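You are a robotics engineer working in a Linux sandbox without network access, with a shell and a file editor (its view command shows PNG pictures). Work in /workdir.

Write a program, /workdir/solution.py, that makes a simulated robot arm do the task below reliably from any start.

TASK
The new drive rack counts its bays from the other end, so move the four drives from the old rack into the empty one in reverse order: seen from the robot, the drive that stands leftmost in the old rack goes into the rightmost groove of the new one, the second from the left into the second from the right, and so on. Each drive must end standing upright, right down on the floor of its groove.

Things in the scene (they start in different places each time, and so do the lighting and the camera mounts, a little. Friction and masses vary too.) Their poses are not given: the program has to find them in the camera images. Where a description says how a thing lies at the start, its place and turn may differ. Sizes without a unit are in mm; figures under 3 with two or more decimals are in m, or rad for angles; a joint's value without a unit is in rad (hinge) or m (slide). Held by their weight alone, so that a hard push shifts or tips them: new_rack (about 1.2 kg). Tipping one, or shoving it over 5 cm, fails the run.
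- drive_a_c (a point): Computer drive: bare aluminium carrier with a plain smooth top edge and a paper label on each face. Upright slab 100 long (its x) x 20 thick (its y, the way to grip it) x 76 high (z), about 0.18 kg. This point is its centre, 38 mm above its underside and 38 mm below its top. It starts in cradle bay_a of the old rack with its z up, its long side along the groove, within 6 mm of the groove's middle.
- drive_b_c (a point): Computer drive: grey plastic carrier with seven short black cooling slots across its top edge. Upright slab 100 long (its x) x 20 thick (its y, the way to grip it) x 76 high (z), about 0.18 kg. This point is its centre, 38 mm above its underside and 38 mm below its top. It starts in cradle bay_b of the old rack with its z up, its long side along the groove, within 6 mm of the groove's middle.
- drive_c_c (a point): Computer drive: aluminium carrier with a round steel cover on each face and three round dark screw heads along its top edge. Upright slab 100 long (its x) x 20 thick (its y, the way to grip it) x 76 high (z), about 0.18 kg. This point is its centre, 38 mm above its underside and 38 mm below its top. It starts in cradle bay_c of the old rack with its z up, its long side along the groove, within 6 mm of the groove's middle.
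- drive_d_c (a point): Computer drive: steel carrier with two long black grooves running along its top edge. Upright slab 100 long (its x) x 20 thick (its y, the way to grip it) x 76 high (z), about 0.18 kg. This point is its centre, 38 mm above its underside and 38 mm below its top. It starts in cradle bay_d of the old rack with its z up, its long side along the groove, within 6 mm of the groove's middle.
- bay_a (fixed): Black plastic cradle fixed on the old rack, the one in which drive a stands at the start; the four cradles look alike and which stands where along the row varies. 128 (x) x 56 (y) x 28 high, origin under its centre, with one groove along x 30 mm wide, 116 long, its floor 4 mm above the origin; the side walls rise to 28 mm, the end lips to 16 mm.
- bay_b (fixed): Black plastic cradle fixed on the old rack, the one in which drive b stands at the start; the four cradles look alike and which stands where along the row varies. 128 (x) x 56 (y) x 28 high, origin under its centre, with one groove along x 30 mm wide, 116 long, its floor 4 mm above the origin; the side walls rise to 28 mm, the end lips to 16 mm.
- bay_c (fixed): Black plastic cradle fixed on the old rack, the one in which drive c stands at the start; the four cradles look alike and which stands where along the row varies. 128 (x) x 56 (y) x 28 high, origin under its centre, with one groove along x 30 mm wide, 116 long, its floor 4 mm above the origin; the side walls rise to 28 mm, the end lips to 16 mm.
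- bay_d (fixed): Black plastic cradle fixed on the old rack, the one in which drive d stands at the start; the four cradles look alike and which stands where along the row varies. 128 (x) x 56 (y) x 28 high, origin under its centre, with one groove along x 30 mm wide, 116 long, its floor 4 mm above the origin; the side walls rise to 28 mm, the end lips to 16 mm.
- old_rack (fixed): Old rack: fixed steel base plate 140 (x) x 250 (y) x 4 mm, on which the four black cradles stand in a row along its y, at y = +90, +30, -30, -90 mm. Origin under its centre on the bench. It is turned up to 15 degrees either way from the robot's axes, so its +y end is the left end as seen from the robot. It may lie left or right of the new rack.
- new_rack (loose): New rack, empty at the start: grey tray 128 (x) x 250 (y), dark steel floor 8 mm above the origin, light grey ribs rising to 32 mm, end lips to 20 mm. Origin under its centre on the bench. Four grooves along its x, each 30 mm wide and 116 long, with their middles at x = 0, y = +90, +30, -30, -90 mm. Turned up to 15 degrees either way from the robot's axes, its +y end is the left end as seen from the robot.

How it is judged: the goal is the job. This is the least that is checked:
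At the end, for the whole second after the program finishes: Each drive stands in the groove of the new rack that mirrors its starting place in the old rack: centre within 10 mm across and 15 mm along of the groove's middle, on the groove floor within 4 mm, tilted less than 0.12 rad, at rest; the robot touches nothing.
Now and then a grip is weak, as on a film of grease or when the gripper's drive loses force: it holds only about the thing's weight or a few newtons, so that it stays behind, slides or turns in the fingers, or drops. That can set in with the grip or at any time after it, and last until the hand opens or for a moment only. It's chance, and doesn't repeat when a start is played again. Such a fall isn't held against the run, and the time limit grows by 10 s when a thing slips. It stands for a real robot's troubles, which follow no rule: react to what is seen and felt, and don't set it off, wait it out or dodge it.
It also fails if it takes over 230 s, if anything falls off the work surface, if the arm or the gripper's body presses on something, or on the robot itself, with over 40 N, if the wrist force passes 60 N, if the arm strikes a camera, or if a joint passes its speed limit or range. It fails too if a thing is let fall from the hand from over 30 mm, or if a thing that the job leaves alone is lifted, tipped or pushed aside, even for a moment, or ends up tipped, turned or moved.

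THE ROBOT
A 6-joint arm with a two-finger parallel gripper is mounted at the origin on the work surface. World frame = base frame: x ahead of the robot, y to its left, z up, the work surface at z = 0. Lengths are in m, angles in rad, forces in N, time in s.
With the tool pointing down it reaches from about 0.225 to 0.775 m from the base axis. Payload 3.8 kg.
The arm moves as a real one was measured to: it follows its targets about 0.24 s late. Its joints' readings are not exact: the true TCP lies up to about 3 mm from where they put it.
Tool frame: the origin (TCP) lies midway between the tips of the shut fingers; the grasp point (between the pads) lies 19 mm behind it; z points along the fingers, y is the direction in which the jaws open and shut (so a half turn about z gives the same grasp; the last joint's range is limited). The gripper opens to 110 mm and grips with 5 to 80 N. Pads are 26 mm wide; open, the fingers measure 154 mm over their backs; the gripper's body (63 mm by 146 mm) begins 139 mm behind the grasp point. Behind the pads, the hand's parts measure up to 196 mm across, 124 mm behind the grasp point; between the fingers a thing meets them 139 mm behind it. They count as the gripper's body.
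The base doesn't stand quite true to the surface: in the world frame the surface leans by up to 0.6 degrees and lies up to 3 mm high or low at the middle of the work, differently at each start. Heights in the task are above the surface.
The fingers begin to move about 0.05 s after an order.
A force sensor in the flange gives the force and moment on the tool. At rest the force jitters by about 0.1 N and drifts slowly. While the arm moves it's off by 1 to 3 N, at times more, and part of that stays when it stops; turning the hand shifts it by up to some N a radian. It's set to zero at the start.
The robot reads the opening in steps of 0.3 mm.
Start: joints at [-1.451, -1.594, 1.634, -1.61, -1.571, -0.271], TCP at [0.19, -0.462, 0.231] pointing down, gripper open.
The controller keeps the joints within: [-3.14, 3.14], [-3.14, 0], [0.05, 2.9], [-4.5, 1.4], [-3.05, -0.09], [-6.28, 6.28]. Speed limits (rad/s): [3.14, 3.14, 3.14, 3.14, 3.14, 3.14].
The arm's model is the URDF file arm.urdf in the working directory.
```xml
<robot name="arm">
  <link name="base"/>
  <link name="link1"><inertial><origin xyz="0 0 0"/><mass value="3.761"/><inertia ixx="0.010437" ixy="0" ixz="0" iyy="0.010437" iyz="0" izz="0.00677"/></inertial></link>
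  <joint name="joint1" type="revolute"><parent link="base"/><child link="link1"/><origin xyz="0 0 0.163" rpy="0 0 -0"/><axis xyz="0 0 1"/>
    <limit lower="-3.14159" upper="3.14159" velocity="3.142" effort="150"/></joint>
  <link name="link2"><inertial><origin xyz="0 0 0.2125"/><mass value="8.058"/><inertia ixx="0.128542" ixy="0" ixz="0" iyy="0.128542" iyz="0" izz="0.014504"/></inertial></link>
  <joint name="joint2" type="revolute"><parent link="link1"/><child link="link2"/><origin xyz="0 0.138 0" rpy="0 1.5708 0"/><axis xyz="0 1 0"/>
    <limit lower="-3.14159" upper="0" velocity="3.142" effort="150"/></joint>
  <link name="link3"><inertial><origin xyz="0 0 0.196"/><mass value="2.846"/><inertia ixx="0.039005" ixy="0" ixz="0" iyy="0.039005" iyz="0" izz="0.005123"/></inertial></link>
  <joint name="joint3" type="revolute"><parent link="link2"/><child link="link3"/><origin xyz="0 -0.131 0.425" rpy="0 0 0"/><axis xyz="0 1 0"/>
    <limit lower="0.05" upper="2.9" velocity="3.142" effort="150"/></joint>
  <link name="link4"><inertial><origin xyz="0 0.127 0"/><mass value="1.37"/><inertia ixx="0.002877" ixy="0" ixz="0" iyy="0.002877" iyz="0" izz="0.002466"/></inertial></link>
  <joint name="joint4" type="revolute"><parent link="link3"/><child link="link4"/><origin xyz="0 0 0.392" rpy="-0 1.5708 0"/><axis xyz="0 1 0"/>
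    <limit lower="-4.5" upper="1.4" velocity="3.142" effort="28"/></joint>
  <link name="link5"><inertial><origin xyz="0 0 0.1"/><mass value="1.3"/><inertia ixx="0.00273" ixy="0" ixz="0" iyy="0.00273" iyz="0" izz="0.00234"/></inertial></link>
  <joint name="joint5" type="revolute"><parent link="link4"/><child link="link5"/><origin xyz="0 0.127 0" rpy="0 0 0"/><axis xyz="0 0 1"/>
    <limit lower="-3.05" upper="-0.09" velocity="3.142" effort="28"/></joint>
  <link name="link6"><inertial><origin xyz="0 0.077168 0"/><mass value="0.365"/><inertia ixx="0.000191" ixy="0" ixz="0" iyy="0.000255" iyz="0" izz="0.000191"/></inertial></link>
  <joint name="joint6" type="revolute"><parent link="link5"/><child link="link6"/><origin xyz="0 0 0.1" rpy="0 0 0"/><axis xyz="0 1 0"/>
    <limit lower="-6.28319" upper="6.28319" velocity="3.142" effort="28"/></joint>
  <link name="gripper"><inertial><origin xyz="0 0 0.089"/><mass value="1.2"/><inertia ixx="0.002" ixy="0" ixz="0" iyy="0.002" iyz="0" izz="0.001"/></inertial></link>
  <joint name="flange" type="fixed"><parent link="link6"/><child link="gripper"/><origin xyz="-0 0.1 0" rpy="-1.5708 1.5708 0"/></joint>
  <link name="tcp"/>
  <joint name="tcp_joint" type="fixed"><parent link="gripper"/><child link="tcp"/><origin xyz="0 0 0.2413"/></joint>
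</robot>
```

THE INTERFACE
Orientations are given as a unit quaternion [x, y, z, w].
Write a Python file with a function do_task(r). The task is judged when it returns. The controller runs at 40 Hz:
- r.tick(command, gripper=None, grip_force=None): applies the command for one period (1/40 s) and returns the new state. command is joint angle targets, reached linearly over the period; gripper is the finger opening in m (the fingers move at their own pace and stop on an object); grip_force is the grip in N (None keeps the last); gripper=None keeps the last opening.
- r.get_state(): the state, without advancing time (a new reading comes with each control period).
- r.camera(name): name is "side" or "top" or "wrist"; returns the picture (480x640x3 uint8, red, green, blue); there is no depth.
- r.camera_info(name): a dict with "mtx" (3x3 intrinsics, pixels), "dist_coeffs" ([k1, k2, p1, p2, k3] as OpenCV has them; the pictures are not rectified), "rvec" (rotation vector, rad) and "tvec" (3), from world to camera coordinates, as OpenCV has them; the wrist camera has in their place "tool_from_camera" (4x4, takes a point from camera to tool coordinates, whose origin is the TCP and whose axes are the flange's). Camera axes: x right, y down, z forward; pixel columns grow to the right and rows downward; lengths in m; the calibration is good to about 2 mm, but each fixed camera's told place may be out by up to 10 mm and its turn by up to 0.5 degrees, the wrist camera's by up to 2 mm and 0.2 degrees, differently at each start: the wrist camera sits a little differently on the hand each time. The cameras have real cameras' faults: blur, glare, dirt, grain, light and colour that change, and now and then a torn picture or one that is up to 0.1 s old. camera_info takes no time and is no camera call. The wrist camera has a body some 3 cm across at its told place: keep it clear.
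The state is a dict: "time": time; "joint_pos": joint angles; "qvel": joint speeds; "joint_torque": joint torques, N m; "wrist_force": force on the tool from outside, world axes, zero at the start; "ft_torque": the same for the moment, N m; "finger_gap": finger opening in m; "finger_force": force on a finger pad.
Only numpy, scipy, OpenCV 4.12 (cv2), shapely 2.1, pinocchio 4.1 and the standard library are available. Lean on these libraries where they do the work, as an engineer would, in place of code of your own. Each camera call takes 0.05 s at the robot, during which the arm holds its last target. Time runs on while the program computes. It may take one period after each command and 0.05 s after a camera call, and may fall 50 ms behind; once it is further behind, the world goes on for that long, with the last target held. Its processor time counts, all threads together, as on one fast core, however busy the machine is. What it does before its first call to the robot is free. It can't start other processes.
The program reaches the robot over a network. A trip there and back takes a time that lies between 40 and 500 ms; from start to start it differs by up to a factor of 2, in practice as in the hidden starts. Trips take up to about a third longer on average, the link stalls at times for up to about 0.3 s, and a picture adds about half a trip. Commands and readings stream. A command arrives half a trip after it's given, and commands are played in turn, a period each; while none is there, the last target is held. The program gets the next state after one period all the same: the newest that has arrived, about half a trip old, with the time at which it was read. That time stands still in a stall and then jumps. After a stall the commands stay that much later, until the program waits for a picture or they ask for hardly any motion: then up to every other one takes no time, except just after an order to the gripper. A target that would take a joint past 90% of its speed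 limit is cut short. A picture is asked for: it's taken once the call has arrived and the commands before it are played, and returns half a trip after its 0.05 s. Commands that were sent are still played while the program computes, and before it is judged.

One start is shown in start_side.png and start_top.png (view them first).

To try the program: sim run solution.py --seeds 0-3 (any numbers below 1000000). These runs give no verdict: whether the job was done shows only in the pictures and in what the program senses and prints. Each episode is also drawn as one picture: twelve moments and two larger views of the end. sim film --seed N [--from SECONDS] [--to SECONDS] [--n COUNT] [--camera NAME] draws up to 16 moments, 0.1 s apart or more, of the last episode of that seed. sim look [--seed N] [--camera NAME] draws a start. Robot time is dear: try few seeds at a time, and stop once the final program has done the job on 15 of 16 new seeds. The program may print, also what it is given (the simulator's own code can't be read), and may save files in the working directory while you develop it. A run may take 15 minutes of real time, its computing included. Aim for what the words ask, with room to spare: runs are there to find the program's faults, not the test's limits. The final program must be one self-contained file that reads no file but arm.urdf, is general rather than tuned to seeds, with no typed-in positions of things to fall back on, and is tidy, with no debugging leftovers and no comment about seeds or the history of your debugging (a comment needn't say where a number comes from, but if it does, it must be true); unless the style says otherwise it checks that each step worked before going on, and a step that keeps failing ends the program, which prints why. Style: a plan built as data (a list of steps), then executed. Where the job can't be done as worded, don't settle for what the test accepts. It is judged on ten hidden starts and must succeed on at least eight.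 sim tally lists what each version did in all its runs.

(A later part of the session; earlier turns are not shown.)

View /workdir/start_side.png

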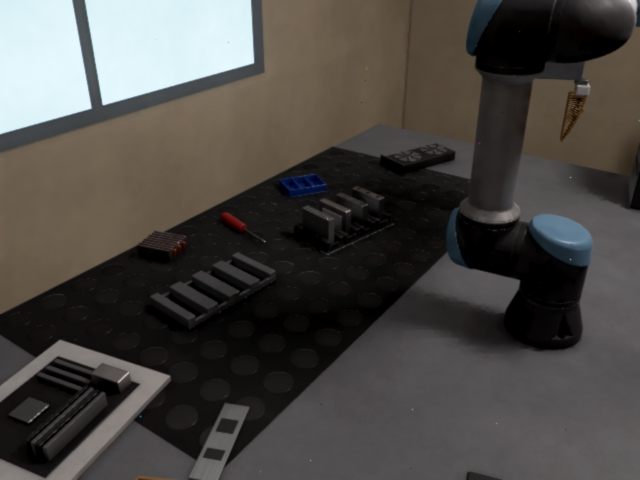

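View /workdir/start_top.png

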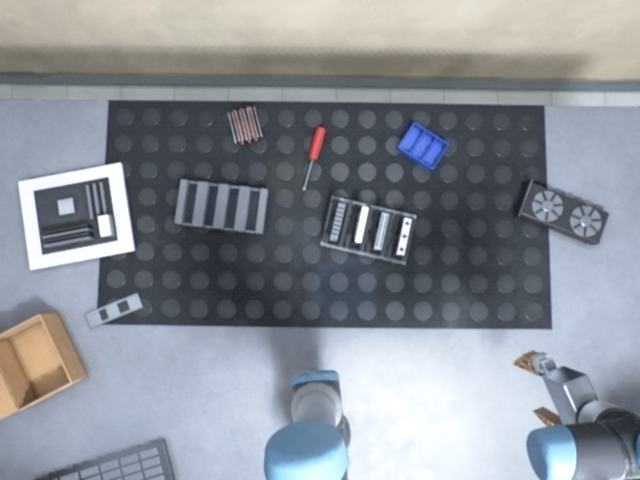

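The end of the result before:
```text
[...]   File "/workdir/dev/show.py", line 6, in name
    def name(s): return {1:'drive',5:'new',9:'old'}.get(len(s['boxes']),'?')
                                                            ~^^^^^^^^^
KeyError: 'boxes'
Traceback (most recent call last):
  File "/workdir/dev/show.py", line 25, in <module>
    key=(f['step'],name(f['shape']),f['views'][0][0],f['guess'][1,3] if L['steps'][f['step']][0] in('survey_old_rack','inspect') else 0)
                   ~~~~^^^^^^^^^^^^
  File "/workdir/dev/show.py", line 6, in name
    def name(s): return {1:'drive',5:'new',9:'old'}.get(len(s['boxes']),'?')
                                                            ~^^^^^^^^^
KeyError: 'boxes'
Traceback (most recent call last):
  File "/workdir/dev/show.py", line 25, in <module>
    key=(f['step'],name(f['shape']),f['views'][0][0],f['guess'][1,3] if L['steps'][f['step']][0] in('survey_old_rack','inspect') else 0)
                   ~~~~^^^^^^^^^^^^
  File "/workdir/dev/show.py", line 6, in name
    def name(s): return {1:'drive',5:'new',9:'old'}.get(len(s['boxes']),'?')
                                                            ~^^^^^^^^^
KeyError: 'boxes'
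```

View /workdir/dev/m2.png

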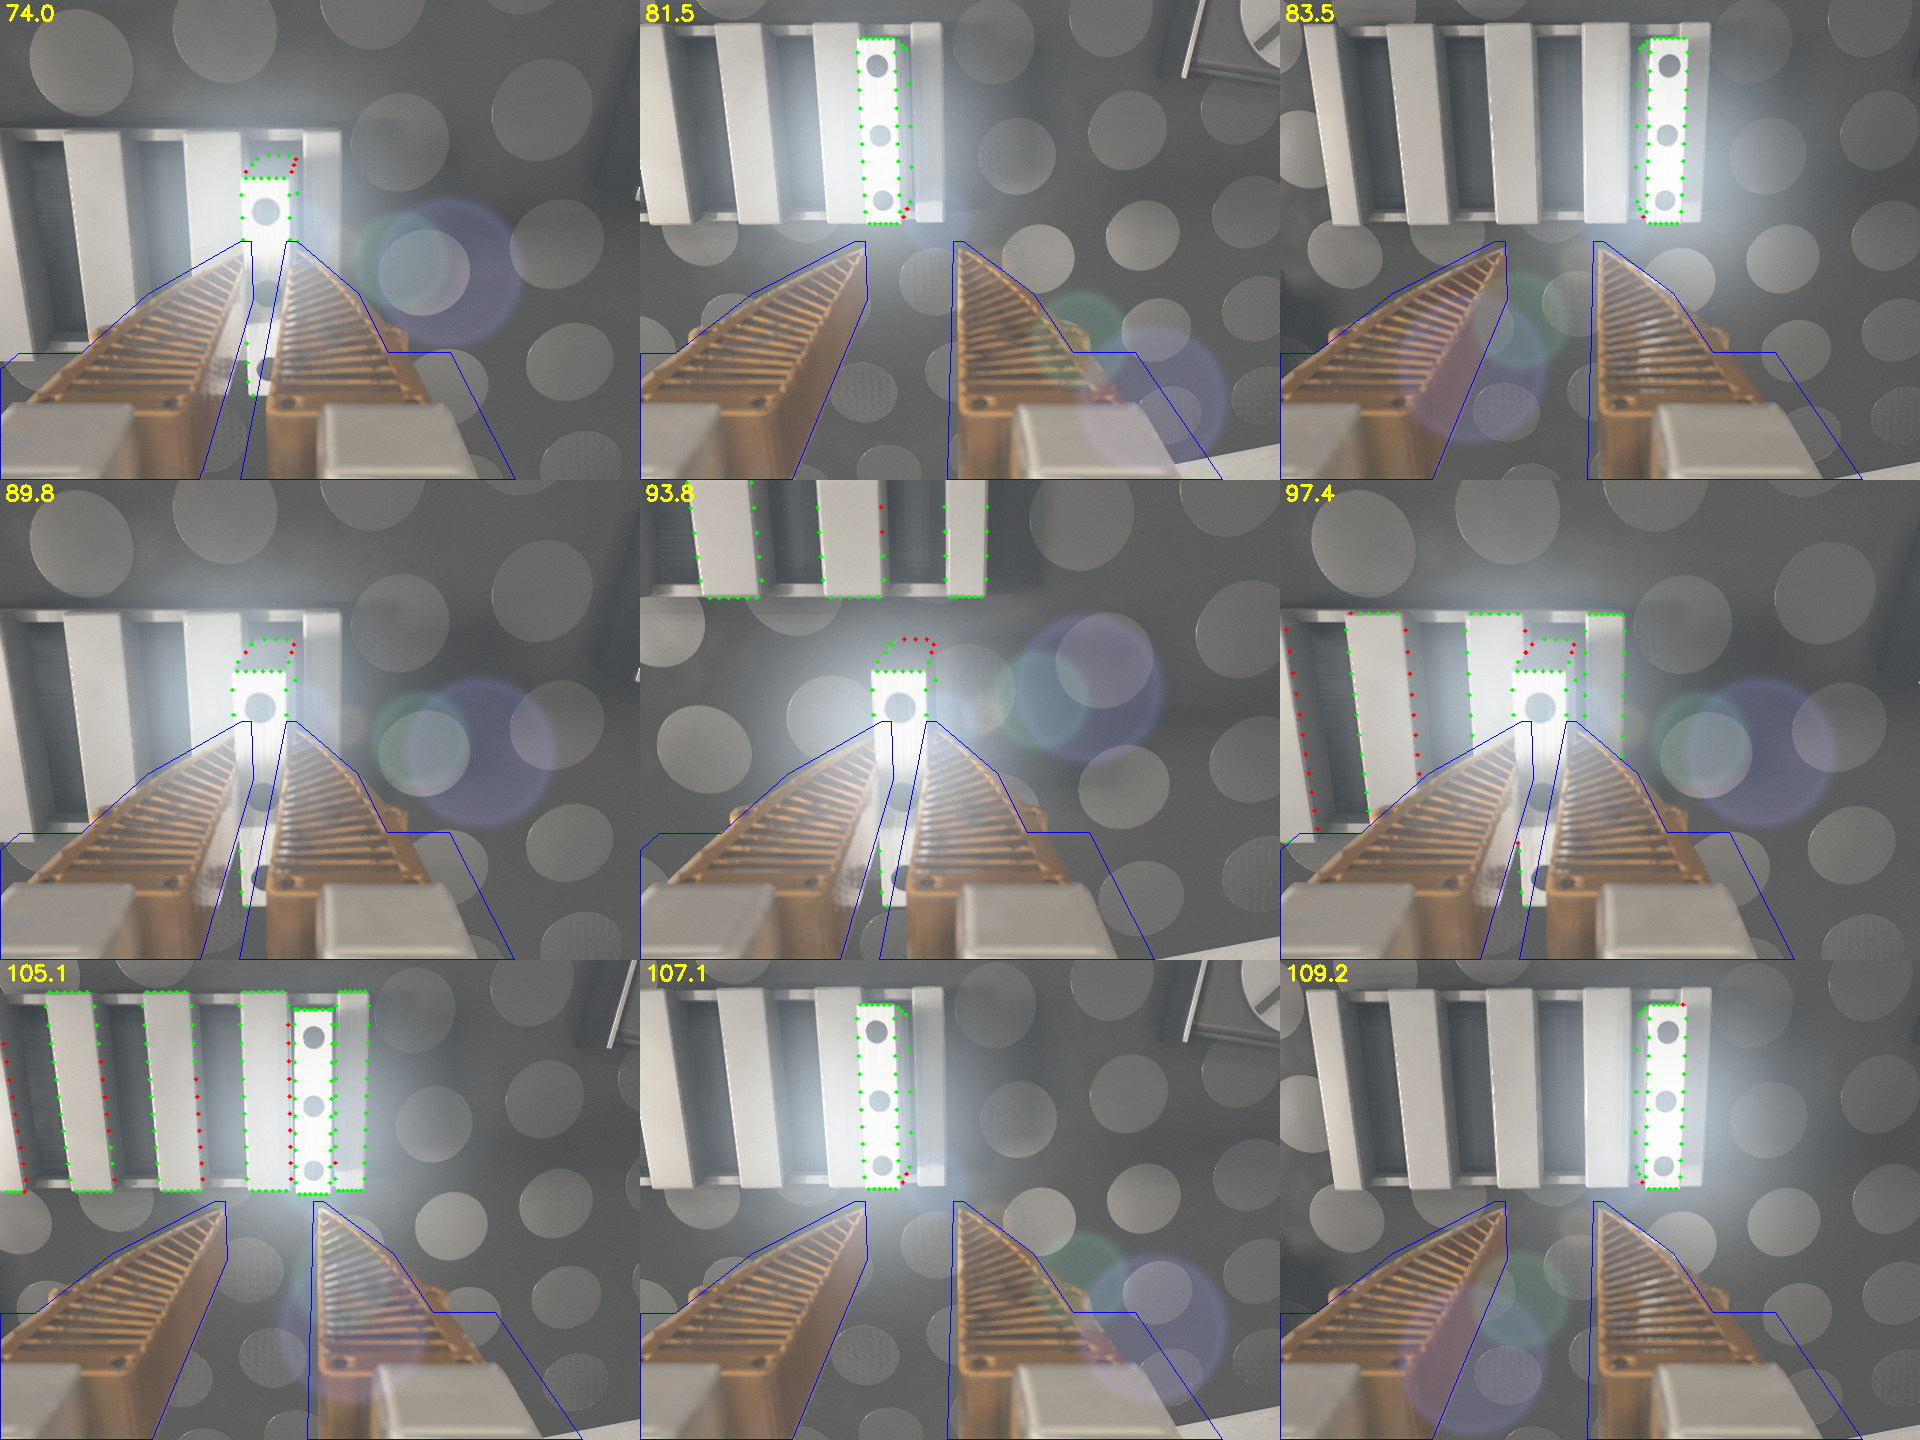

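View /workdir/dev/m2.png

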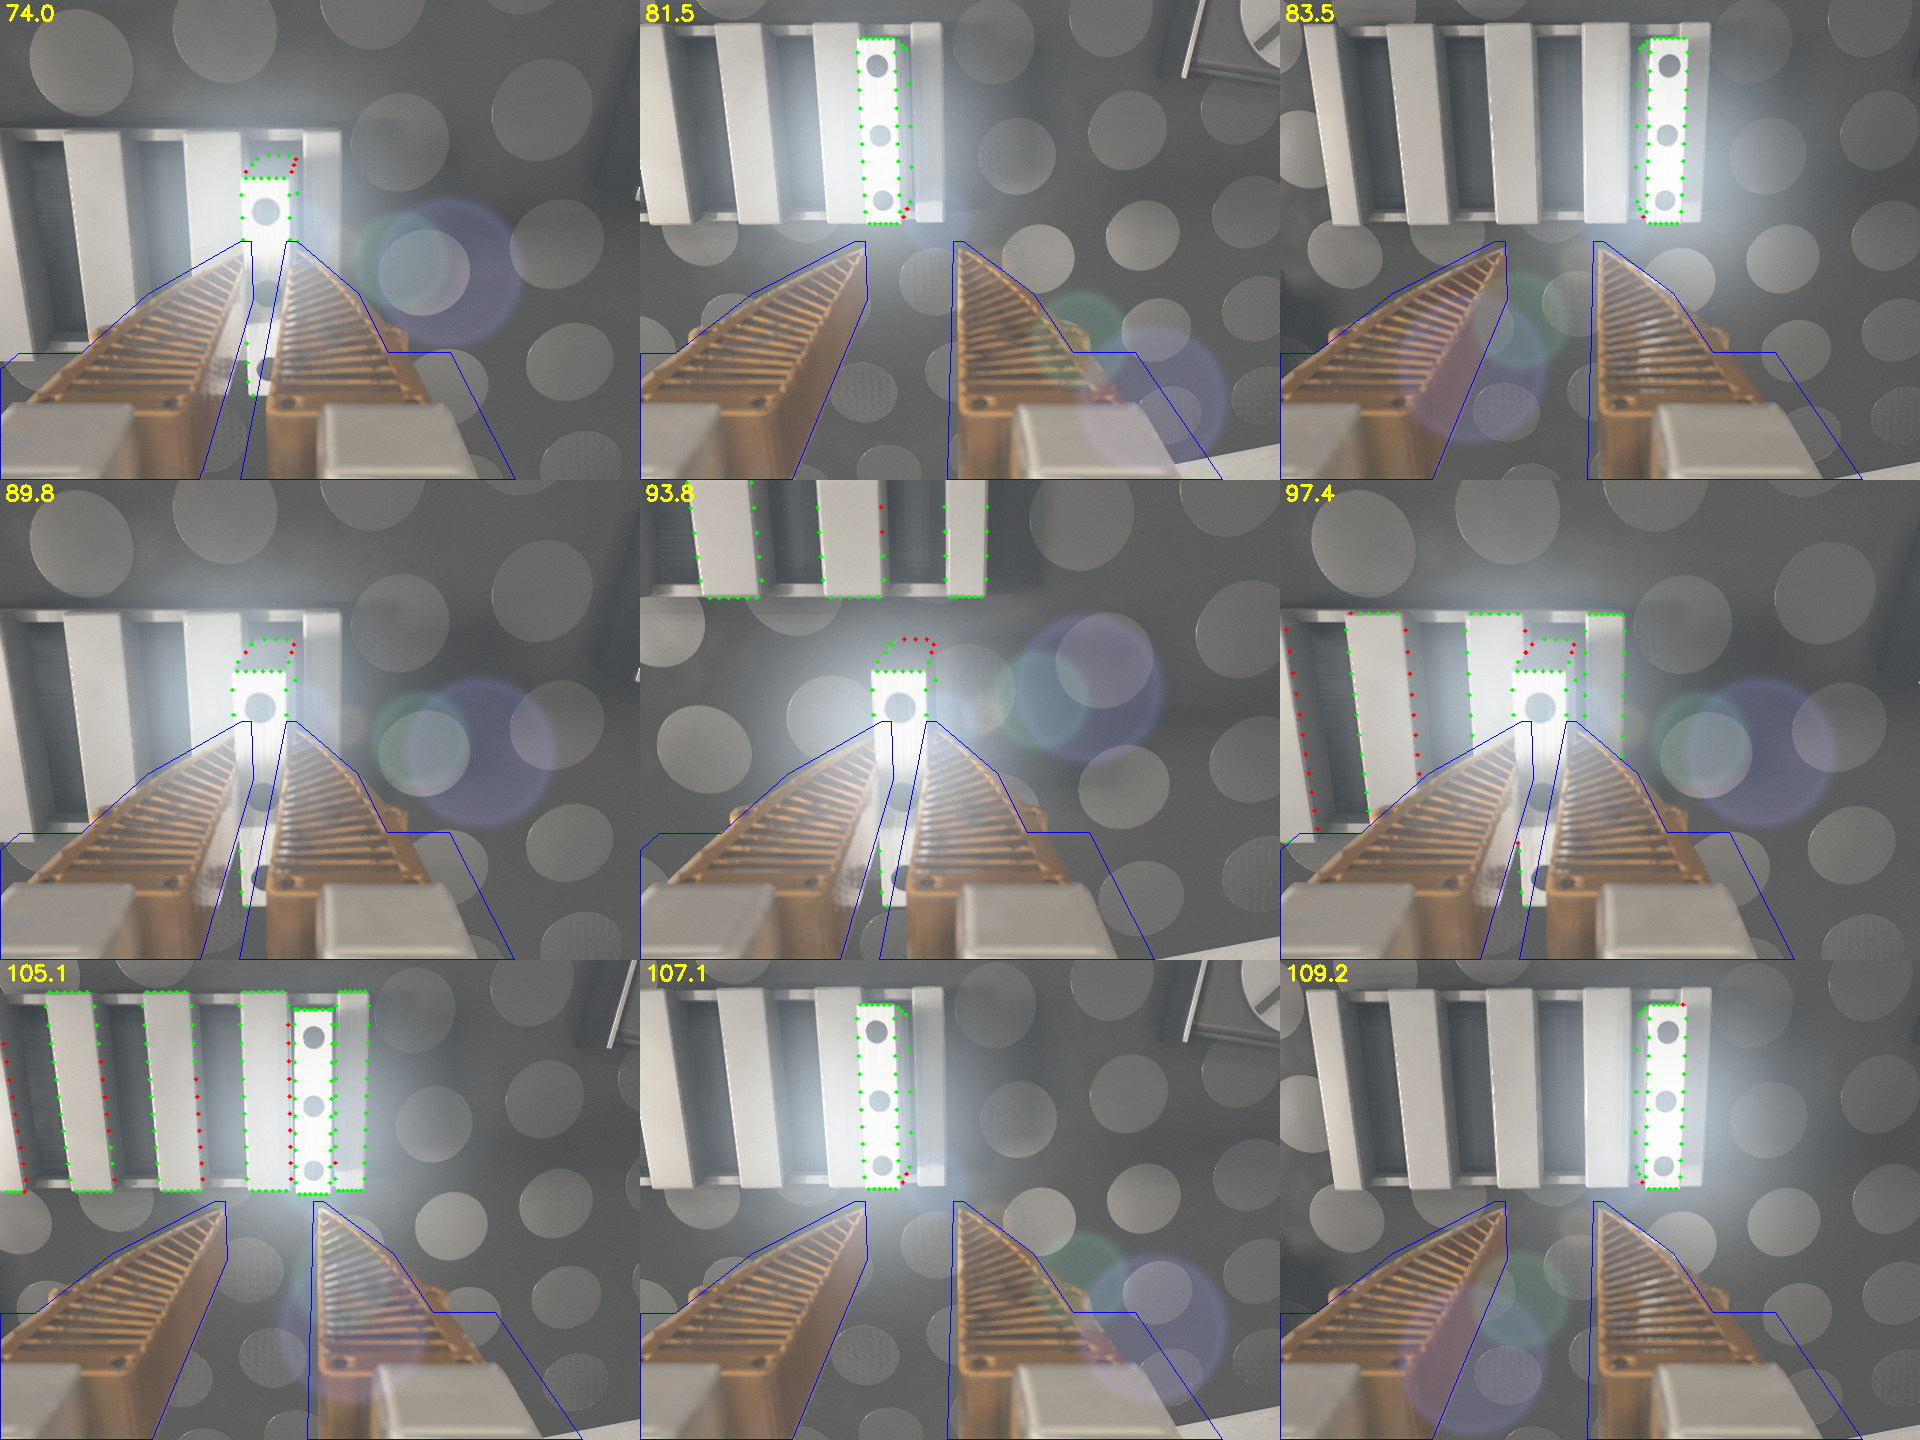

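```bash
cd /workdir; rm dev/m.png dev/m2.png; sed -i "s/s\['boxes'\]/s.get('solids') or s['boxes']/" dev/show.py; python3 dev/show.py 8839652 fits 15 45; python3 dev/show.py 8850177 fits 44 180;python3 dev/show.py 8843751 fits 97 108; python3 dev/show.py 8839652 im 19 41; cp dev/m.png dev/m2.png;  python3 dev/show.py 8850177 im 76 112
```

```text
22.0 recover ['a']
      drive [ 557.8  -90.6   37.8 |   0.0   0.0   1.4] [   4.1   -2.6   -2.9 |   0.0   0.0  -0.6] 0.33 0.56
      drive [ 558.7  -90.6   38.4 |   0.0  -1.5   1.4] [   5.0   -2.5   -2.3 |   0.0  -1.5  -0.6] 0.33 0.56
      drive [ 557.8  -90.7   37.9 |  -0.1   0.0   1.4] [   4.1   -2.6   -2.7 |  -0.1   0.0  -0.7] 0.33 0.56
      drive [ 558.1  -91.9   63.4 |   0.0   0.7   2.2] [   0.4   -2.4    3.0 |  -0.0   0.7   0.6] 0.15 0.36
      drive [ 561.0  -88.1   40.5 |   0.0  -7.8   1.5] [   3.5    1.3  -19.9 |   0.0  -7.8  -0.1] 0.19 0.42
      drive [ 558.3  -89.6   63.4 |   0.0   0.8   1.8] [   0.6   -0.1    3.0 |   0.0   0.8   0.2] 0.14 0.34
      drive [ 554.2  -88.1   39.8 |   0.0  -0.3   2.2] [  -3.3    1.5  -20.6 |  -0.0  -0.4   0.6] 0.19 0.40
38.5 recover ['a']
      drive [ 557.6  -90.8   38.1 |   0.0   0.0   1.1] [   3.1   -2.7   -2.5 |   0.0   0.0  -1.1] 0.33 0.57
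      drive [ 558.8  -90.6   39.1 |   0.0  -2.1   1.5] [   4.3   -2.6   -1.5 |   0.0  -2.1  -0.7] 0.33 0.56
      drive [ 557.6  -90.8   38.1 |  -0.0   0.0   1.0] [   3.1   -2.7   -2.5 |  -0.0   0.0  -1.2] 0.33 0.57
      drive [ 557.6  -92.1   63.4 |   0.0  -0.3   2.2] [   0.1   -2.5    3.0 |   0.0  -0.3   0.6] 0.14 0.35
      drive [ 553.4  -88.1   38.7 |   0.0  -1.2   2.2] [  -4.0    1.6  -21.7 |  -0.0  -1.3   0.5] 0.18 0.40
      drive [ 557.7  -92.0   63.4 |   0.0  -0.0   2.2] [   0.2   -2.5    3.0 |   0.0  -0.0   0.6] 0.14 0.35
      drive [ 553.2  -87.9   37.7 |   0.0  -1.3   2.2] [  -4.2    1.7  -22.8 |   0.0  -1.3   0.6] 0.18 0.40
51.3 recover ['a']
      drive [ 494.9 -231.2   43.3 |   0.0   0.0  12.3] [   5.1   -1.3   -0.4 |   0.0   0.0  -1.2] 0.23 0.44
      drive [ 492.9 -231.1   39.5 |   0.0   4.1  12.6] [   3.2   -0.7   -4.2 |   0.0   4.1  -0.9] 0.26 0.48
      drive [ 494.9 -231.1   43.5 |   0.2   0.0  12.2] [   5.1   -1.2   -0.3 |   0.2   0.0  -1.3] 0.23 0.44
      drive [ 492.8 -231.1   61.5 |   0.0   1.7  13.4] [  -2.0    0.1   -2.1 |  -0.0   1.7   0.5] 0.15 0.36
      drive [ 489.4 -230.9   57.6 |   0.0   4.8  13.5] [  -5.3    1.0   -6.0 |   0.0   4.8   0.6] 0.16 0.37
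      drive [ 382.6  308.7   61.7 |   0.1   2.7  -1.8] [  -1.1    0.8   -2.8 |   0.0   0.3   0.6] 0.10 0.28
      drive [ 376.4  309.6   54.7 |   0.1   8.7  -1.8] [  -7.0    1.4  -10.0 |   0.0   6.3   0.6] 0.17 0.42
      drive [ 382.1  307.9   61.9 |   0.1   3.3  -2.6] [  -1.5   -0.0   -2.7 |  -0.0   0.9  -0.2] 0.13 0.33
      drive [ 376.6  309.5   55.0 |   0.1   8.5  -1.8] [  -6.8    1.3   -9.8 |  -0.0   6.1   0.6] 0.16 0.42
77.4 recover ['a']
      drive [ 386.3  308.4   34.0 |   0.0   0.0  -3.8] [   9.7   -0.9   -1.2 |   0.0   0.0  -2.0] 0.20 0.40
      drive [ 385.1  308.4   33.6 |   0.0   2.3  -3.9] [   8.5   -0.9   -1.6 |   0.0   2.3  -2.0] 0.21 0.41
      drive [ 386.4  307.9   34.0 |   0.5   0.0  -2.7] [   9.7   -1.4   -1.1 |   0.5   0.0  -0.9] 0.21 0.42
      new [ 522.4  330.2   -2.9 |   0.1   0.6  -2.8] [  -2.0   -0.9   -0.0 |   0.0   0.0   0.1] 0.05 0.50
      new [ 522.3  330.2   -2.9 |   0.1   0.6  -2.9] [  -2.1   -0.9   -0.0 |   0.0   0.0   0.0] 0.05 0.50
      drive [ 385.7  307.9   46.9 |  -0.0   0.3  -3.6] [  -0.5   -0.5    1.1 |  -0.0   0.3   0.3] 0.14 0.35
      drive [ 383.2  311.0   31.0 |  -0.0  -0.5  -3.8] [  -3.1    2.4  -14.8 |  -0.0  -0.5   0.0] 0.15 0.35
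      drive [ 379.7  307.5   62.0 |   0.1   2.7  -2.4] [  -1.9    0.4   -2.5 |   0.0   1.7   0.2] 0.13 0.33
      drive [ 374.2  309.1   55.3 |   0.1   7.7  -2.0] [  -7.3    1.7   -9.4 |  -0.0   6.8   0.6] 0.14 0.37
      new [ 524.3  330.6   -2.9 |   0.1   0.6  -2.2] [   2.0    0.5   -0.0 |   0.0   0.0   0.6] 0.10 0.43
      new [ 525.2  330.2   -2.9 |   0.1   0.6  -2.7] [   2.9    0.2   -0.0 |   0.0   0.0   0.2] 0.16 0.59
      drive [ 526.4  299.5   65.5 |   0.1   1.0  -2.6] [   1.9   -0.5    2.7 |  -0.0  -1.7  -0.3] 0.16 0.38
      drive [ 523.7  302.7   49.5 |   0.1   0.1  -2.7] [  -0.2    2.5  -13.4 |  -0.0  -2.6  -0.4] 0.17 0.39
      new [ 524.6  330.8   -2.9 |   0.1   0.6  -2.8] [  -0.7    0.5   -0.0 |   0.0   0.0  -0.1] 0.41 0.58
      new [ 524.6  330.8   -2.9 |   0.1   0.6  -2.8] [  -0.7    0.5   -0.0 |   0.0   0.0  -0.1] 0.41 0.58
      drive [ 520.0  300.8   39.8 |   0.1   9.2  -2.2] [  -3.5   -0.1   -3.3 |  -0.0   8.6   0.6] 0.18 0.41
108.7 recover ['a']
      drive [ 525.1  301.6   41.4 |   0.0   0.0  -2.6] [   5.1    1.1   -1.7 |   0.0   0.0  -0.4] 0.17 0.36
      drive [ 523.5  301.6   40.4 |   0.0   3.0  -3.2] [   3.5    1.0   -2.7 |  -0.0   3.0  -1.0] 0.19 0.39
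      drive [ 525.2  301.3   41.5 |  -0.6   0.0  -2.6] [   5.1    0.7   -1.6 |  -0.6   0.0  -0.4] 0.18 0.37
      new [ 524.8  330.6   -2.9 |   0.1   0.6  -2.8] [   0.3   -0.2    0.0 |  -0.0   0.0   0.0] 0.38 0.59
      new [ 524.9  330.6   -2.9 |   0.1   0.6  -2.8] [   0.3   -0.2   -0.0 |  -0.0   0.0  -0.0] 0.38 0.59
      drive [ 505.7 -289.3   62.8 |   0.0   1.7  13.0] [  -1.7    0.4   -0.8 |  -0.0   1.7   0.0] 0.27 0.52
      drive [ 507.2 -289.3   64.5 |   0.0   0.5  12.8] [  -0.3    0.1    1.0 |   0.0   0.5  -0.1] 0.28 0.53
      drive [ 385.9  367.3   62.6 |   0.1   3.2  -2.6] [  -1.1    0.1   -1.9 |   0.0   0.8   0.1] 0.27 0.52
      drive [ 388.1  366.8   65.3 |   0.1   1.2  -2.9] [   1.1   -0.3    0.8 |  -0.0  -1.2  -0.1] 0.26 0.51
      new [ 525.1  330.1   -2.9 |   0.1   0.6  -2.7] [   0.3   -0.5    0.0 |   0.0   0.0   0.1] 0.18 0.59
      new [ 525.1  330.1   -2.9 |   0.1   0.6  -2.7] [   0.3   -0.5    0.0 |   0.0   0.0   0.1] 0.18 0.59
      drive [ 525.9  360.1   61.8 |   0.1   4.4  -2.4] [  -1.1    0.2   -1.2 |  -0.0   1.3   0.2] 0.26 0.51
      drive [ 525.9  360.1   61.7 |   0.1   4.4  -2.4] [  -1.1    0.2   -1.3 |  -0.0   1.3   0.2] 0.26 0.51
143.0 recover ['d']
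      drive [ 530.5  359.4   42.0 |   0.0   0.0  -2.7] [   3.4   -0.4   -1.2 |   0.0   0.0  -0.3] 0.33 0.54
      drive [ 529.8  359.4   42.1 |   0.0   1.7  -2.8] [   2.8   -0.4   -1.1 |  -0.0   1.7  -0.4] 0.34 0.55
      drive [ 530.5  359.4   42.0 |  -0.1   0.0  -2.7] [   3.4   -0.4   -1.2 |  -0.1   0.0  -0.3] 0.33 0.54
      new [ 524.6  330.5   -2.9 |   0.1   0.6  -2.9] [  -0.6    0.3   -0.0 |   0.0   0.0  -0.2] 0.31 0.55
      new [ 524.6  330.5   -2.9 |   0.1   0.6  -2.9] [  -0.5    0.3   -0.0 |   0.0   0.0  -0.2] 0.31 0.55
      drive [ 525.3 -349.5   60.6 |   0.0   0.4  12.7] [   2.7   -2.6   -3.0 |  -0.0   0.4  -0.3] 0.04 0.20
      drive [ 520.4 -347.5   42.8 |   0.0   1.7  13.0] [  -1.7    0.3  -20.8 |  -0.0   1.7   0.0] 0.23 0.45
      drive [ 525.3 -349.5   60.6 |   0.0   0.4  12.7] [   2.7   -2.6   -3.0 |  -0.0   0.4  -0.3] 0.04 0.20
      drive [ 518.7 -347.7   40.6 |   0.0   3.1  13.0] [  -3.4    0.6  -23.0 |  -0.0   3.1   0.1] 0.23 0.47
161.8 recover ['c']
      drive [ 521.9 -347.7   42.3 |   0.0   0.0  12.8] [   3.1   -0.6   -1.5 |   0.0   0.0  -0.2] 0.37 0.58
      drive [ 520.9 -347.9   41.8 |  -0.0   1.8  12.9] [   2.1   -0.6   -1.9 |   0.0   1.8  -0.2] 0.39 0.61
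      drive [ 522.3 -349.3   42.4 |  -2.5   0.0  12.9] [   3.1   -2.3   -1.4 |  -2.5   0.0  -0.2] 0.37 0.58
      drive [ 525.2 -349.4   60.6 |   0.0   0.7  13.1] [   2.9   -2.5   -3.0 |   0.0   0.6   0.1] 0.05 0.21
      drive [ 519.4 -347.7   41.5 |   0.0   2.7  13.0] [  -2.4    0.5  -22.2 |   0.0   2.7   0.1] 0.25 0.50
      drive [ 524.6 -349.5   60.6 |   0.0   1.4  13.2] [   2.2   -2.5   -3.0 |   0.0   1.4   0.2] 0.05 0.21
      drive [ 521.4 -347.4   43.7 |   0.0   0.8  12.9] [  -0.4    0.2  -19.9 |   0.0   0.8  -0.0] 0.26 0.50
178.9 recover ['c']
      drive [ 522.1 -347.8   42.9 |   0.0   0.0  12.8] [   0.6   -0.5   -0.9 |   0.0   0.0  -0.1] 0.40 0.61
      drive [ 521.2 -348.0   42.8 |  -0.0   1.6  12.9] [  -0.4   -0.4   -1.0 |   0.0   1.6  -0.1] 0.41 0.63
      drive [ 521.7 -346.2   42.9 |   2.6   0.0  12.9] [   0.5    1.2   -0.9 |   2.6   0.0  -0.1] 0.40 0.66
      drive [ 521.5 -347.5   64.3 |   0.0   0.6  13.0] [  -0.5    0.1    0.8 |  -0.0   0.6   0.1] 0.29 0.54
      drive [ 521.5 -347.5   64.3 |   0.0   0.6  13.0] [  -0.5    0.1    0.8 |  -0.0   0.6   0.1] 0.29 0.54
      drive [ 389.4  427.2   64.0 |   0.1   1.7  -2.8] [  -0.5    0.1   -0.6 |   0.0   0.4   0.0] 0.21 0.43
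      drive [ 389.4  427.1   64.0 |   0.1   1.6  -2.5] [  -0.5   -0.1   -0.6 |   0.0   0.4   0.3] 0.22 0.46
      new [ 524.9  329.9   -2.9 |   0.1   0.6  -2.9] [   0.3   -0.6    0.0 |  -0.0   0.0  -0.0] 0.14 0.57
      new [ 524.9  329.9   -2.9 |   0.1   0.6  -2.9] [   0.3   -0.6    0.0 |  -0.0   0.0  -0.0] 0.14 0.57
      drive [ 530.5  419.2   63.6 |   0.1   1.2  -2.5] [   0.5   -0.2    0.6 |   0.0  -0.5   0.3] 0.23 0.47
      drive [ 530.5  419.2   63.6 |   0.1   1.2  -2.5] [   0.5   -0.2    0.6 |  -0.0  -0.5   0.3] 0.23 0.47
      new [ 524.6  330.8   -2.9 |   0.1   0.6  -2.8] [  -0.3    1.0   -0.0 |   0.0   0.0   0.1] 0.30 0.56
      new [ 524.6  330.9   -2.9 |   0.1   0.6  -2.8] [  -0.3    1.0    0.0 |   0.0   0.0   0.1] 0.30 0.56
      drive [ 530.2  420.3   42.4 |   0.1   0.8  -3.0] [   0.8   -0.3   -0.9 |   0.0   0.1  -0.2] 0.42 0.69
102.3 recover ['d']
      drive [ 647.0 -247.0   39.7 |   0.0   0.0 -13.5] [  -2.0   -0.2   -0.4 |   0.0   0.0  -0.1] 0.36 0.57
      drive [ 646.3 -246.9   39.8 |   0.0   1.4 -13.4] [  -2.7   -0.2   -0.3 |  -0.0   1.4  -0.0] 0.37 0.58
      drive [ 647.1 -246.9   39.8 |   0.2   0.0 -13.4] [  -2.0   -0.1   -0.4 |   0.2   0.0  -0.1] 0.37 0.57
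      new [ 640.0 -275.3   -6.0 |   0.2  -0.4 -13.2] [   0.3   -0.2   -0.0 |  -0.0   0.0   0.1] 0.27 0.50
      new [ 640.0 -275.3   -6.0 |   0.2  -0.4 -13.2] [   0.3   -0.2    0.0 |   0.0   0.0   0.1] 0.27 0.50
      drive [ 523.6   -6.0   63.3 |   0.0   0.3 -11.6] [   0.5   -1.5    0.3 |  -0.0   0.2  -0.2] 0.28 0.53
      drive [ 523.6   -6.0   63.3 |   0.0   0.3 -11.6] [   0.5   -1.5    0.4 |  -0.0   0.2  -0.2] 0.28 0.53
      drive [ 523.5 -155.7   59.1 |   0.2  -0.2 -13.3] [   0.0    0.0    0.0 |   0.0   0.0   0.1] 0.27 0.52
      drive [ 523.5 -155.7   59.1 |   0.2  -0.2 -13.3] [   0.0    0.0    0.1 |   0.0   0.0   0.0] 0.27 0.52
      new [ 640.0 -275.7   -6.0 |   0.2  -0.4 -13.1] [   0.1   -0.4    0.0 |  -0.0   0.0   0.1] 0.12 0.52
      new [ 640.0 -275.7   -6.0 |   0.2  -0.4 -13.1] [   0.1   -0.4    0.0 |  -0.0   0.0   0.1] 0.12 0.52
      drive [ 659.5 -187.9   59.7 |   0.2  -0.2 -13.2] [  -0.1    0.0   -0.3 |  -0.0  -0.0  -0.0] 0.24 0.48
      drive [ 659.5 -187.9   59.7 |   0.2  -0.2 -13.2] [  -0.1    0.0   -0.3 |  -0.0  -0.1  -0.0] 0.24 0.48
      new [ 639.3 -274.9   -6.0 |   0.2  -0.4 -13.1] [  -0.8    0.6   -0.0 |  -0.0   0.0  -0.0] 0.24 0.48
      new [ 639.3 -274.9   -6.0 |   0.2  -0.4 -13.1] [  -0.8    0.6    0.0 |   0.0   0.0  -0.0] 0.24 0.48
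      drive [ 661.4 -188.8   43.1 |   0.2  -2.4 -13.3] [   2.4   -1.0    2.8 |   0.0  -2.0  -0.2] 0.44 0.70
```

View /workdir/dev/m.png

View /workdir/dev/m2.png

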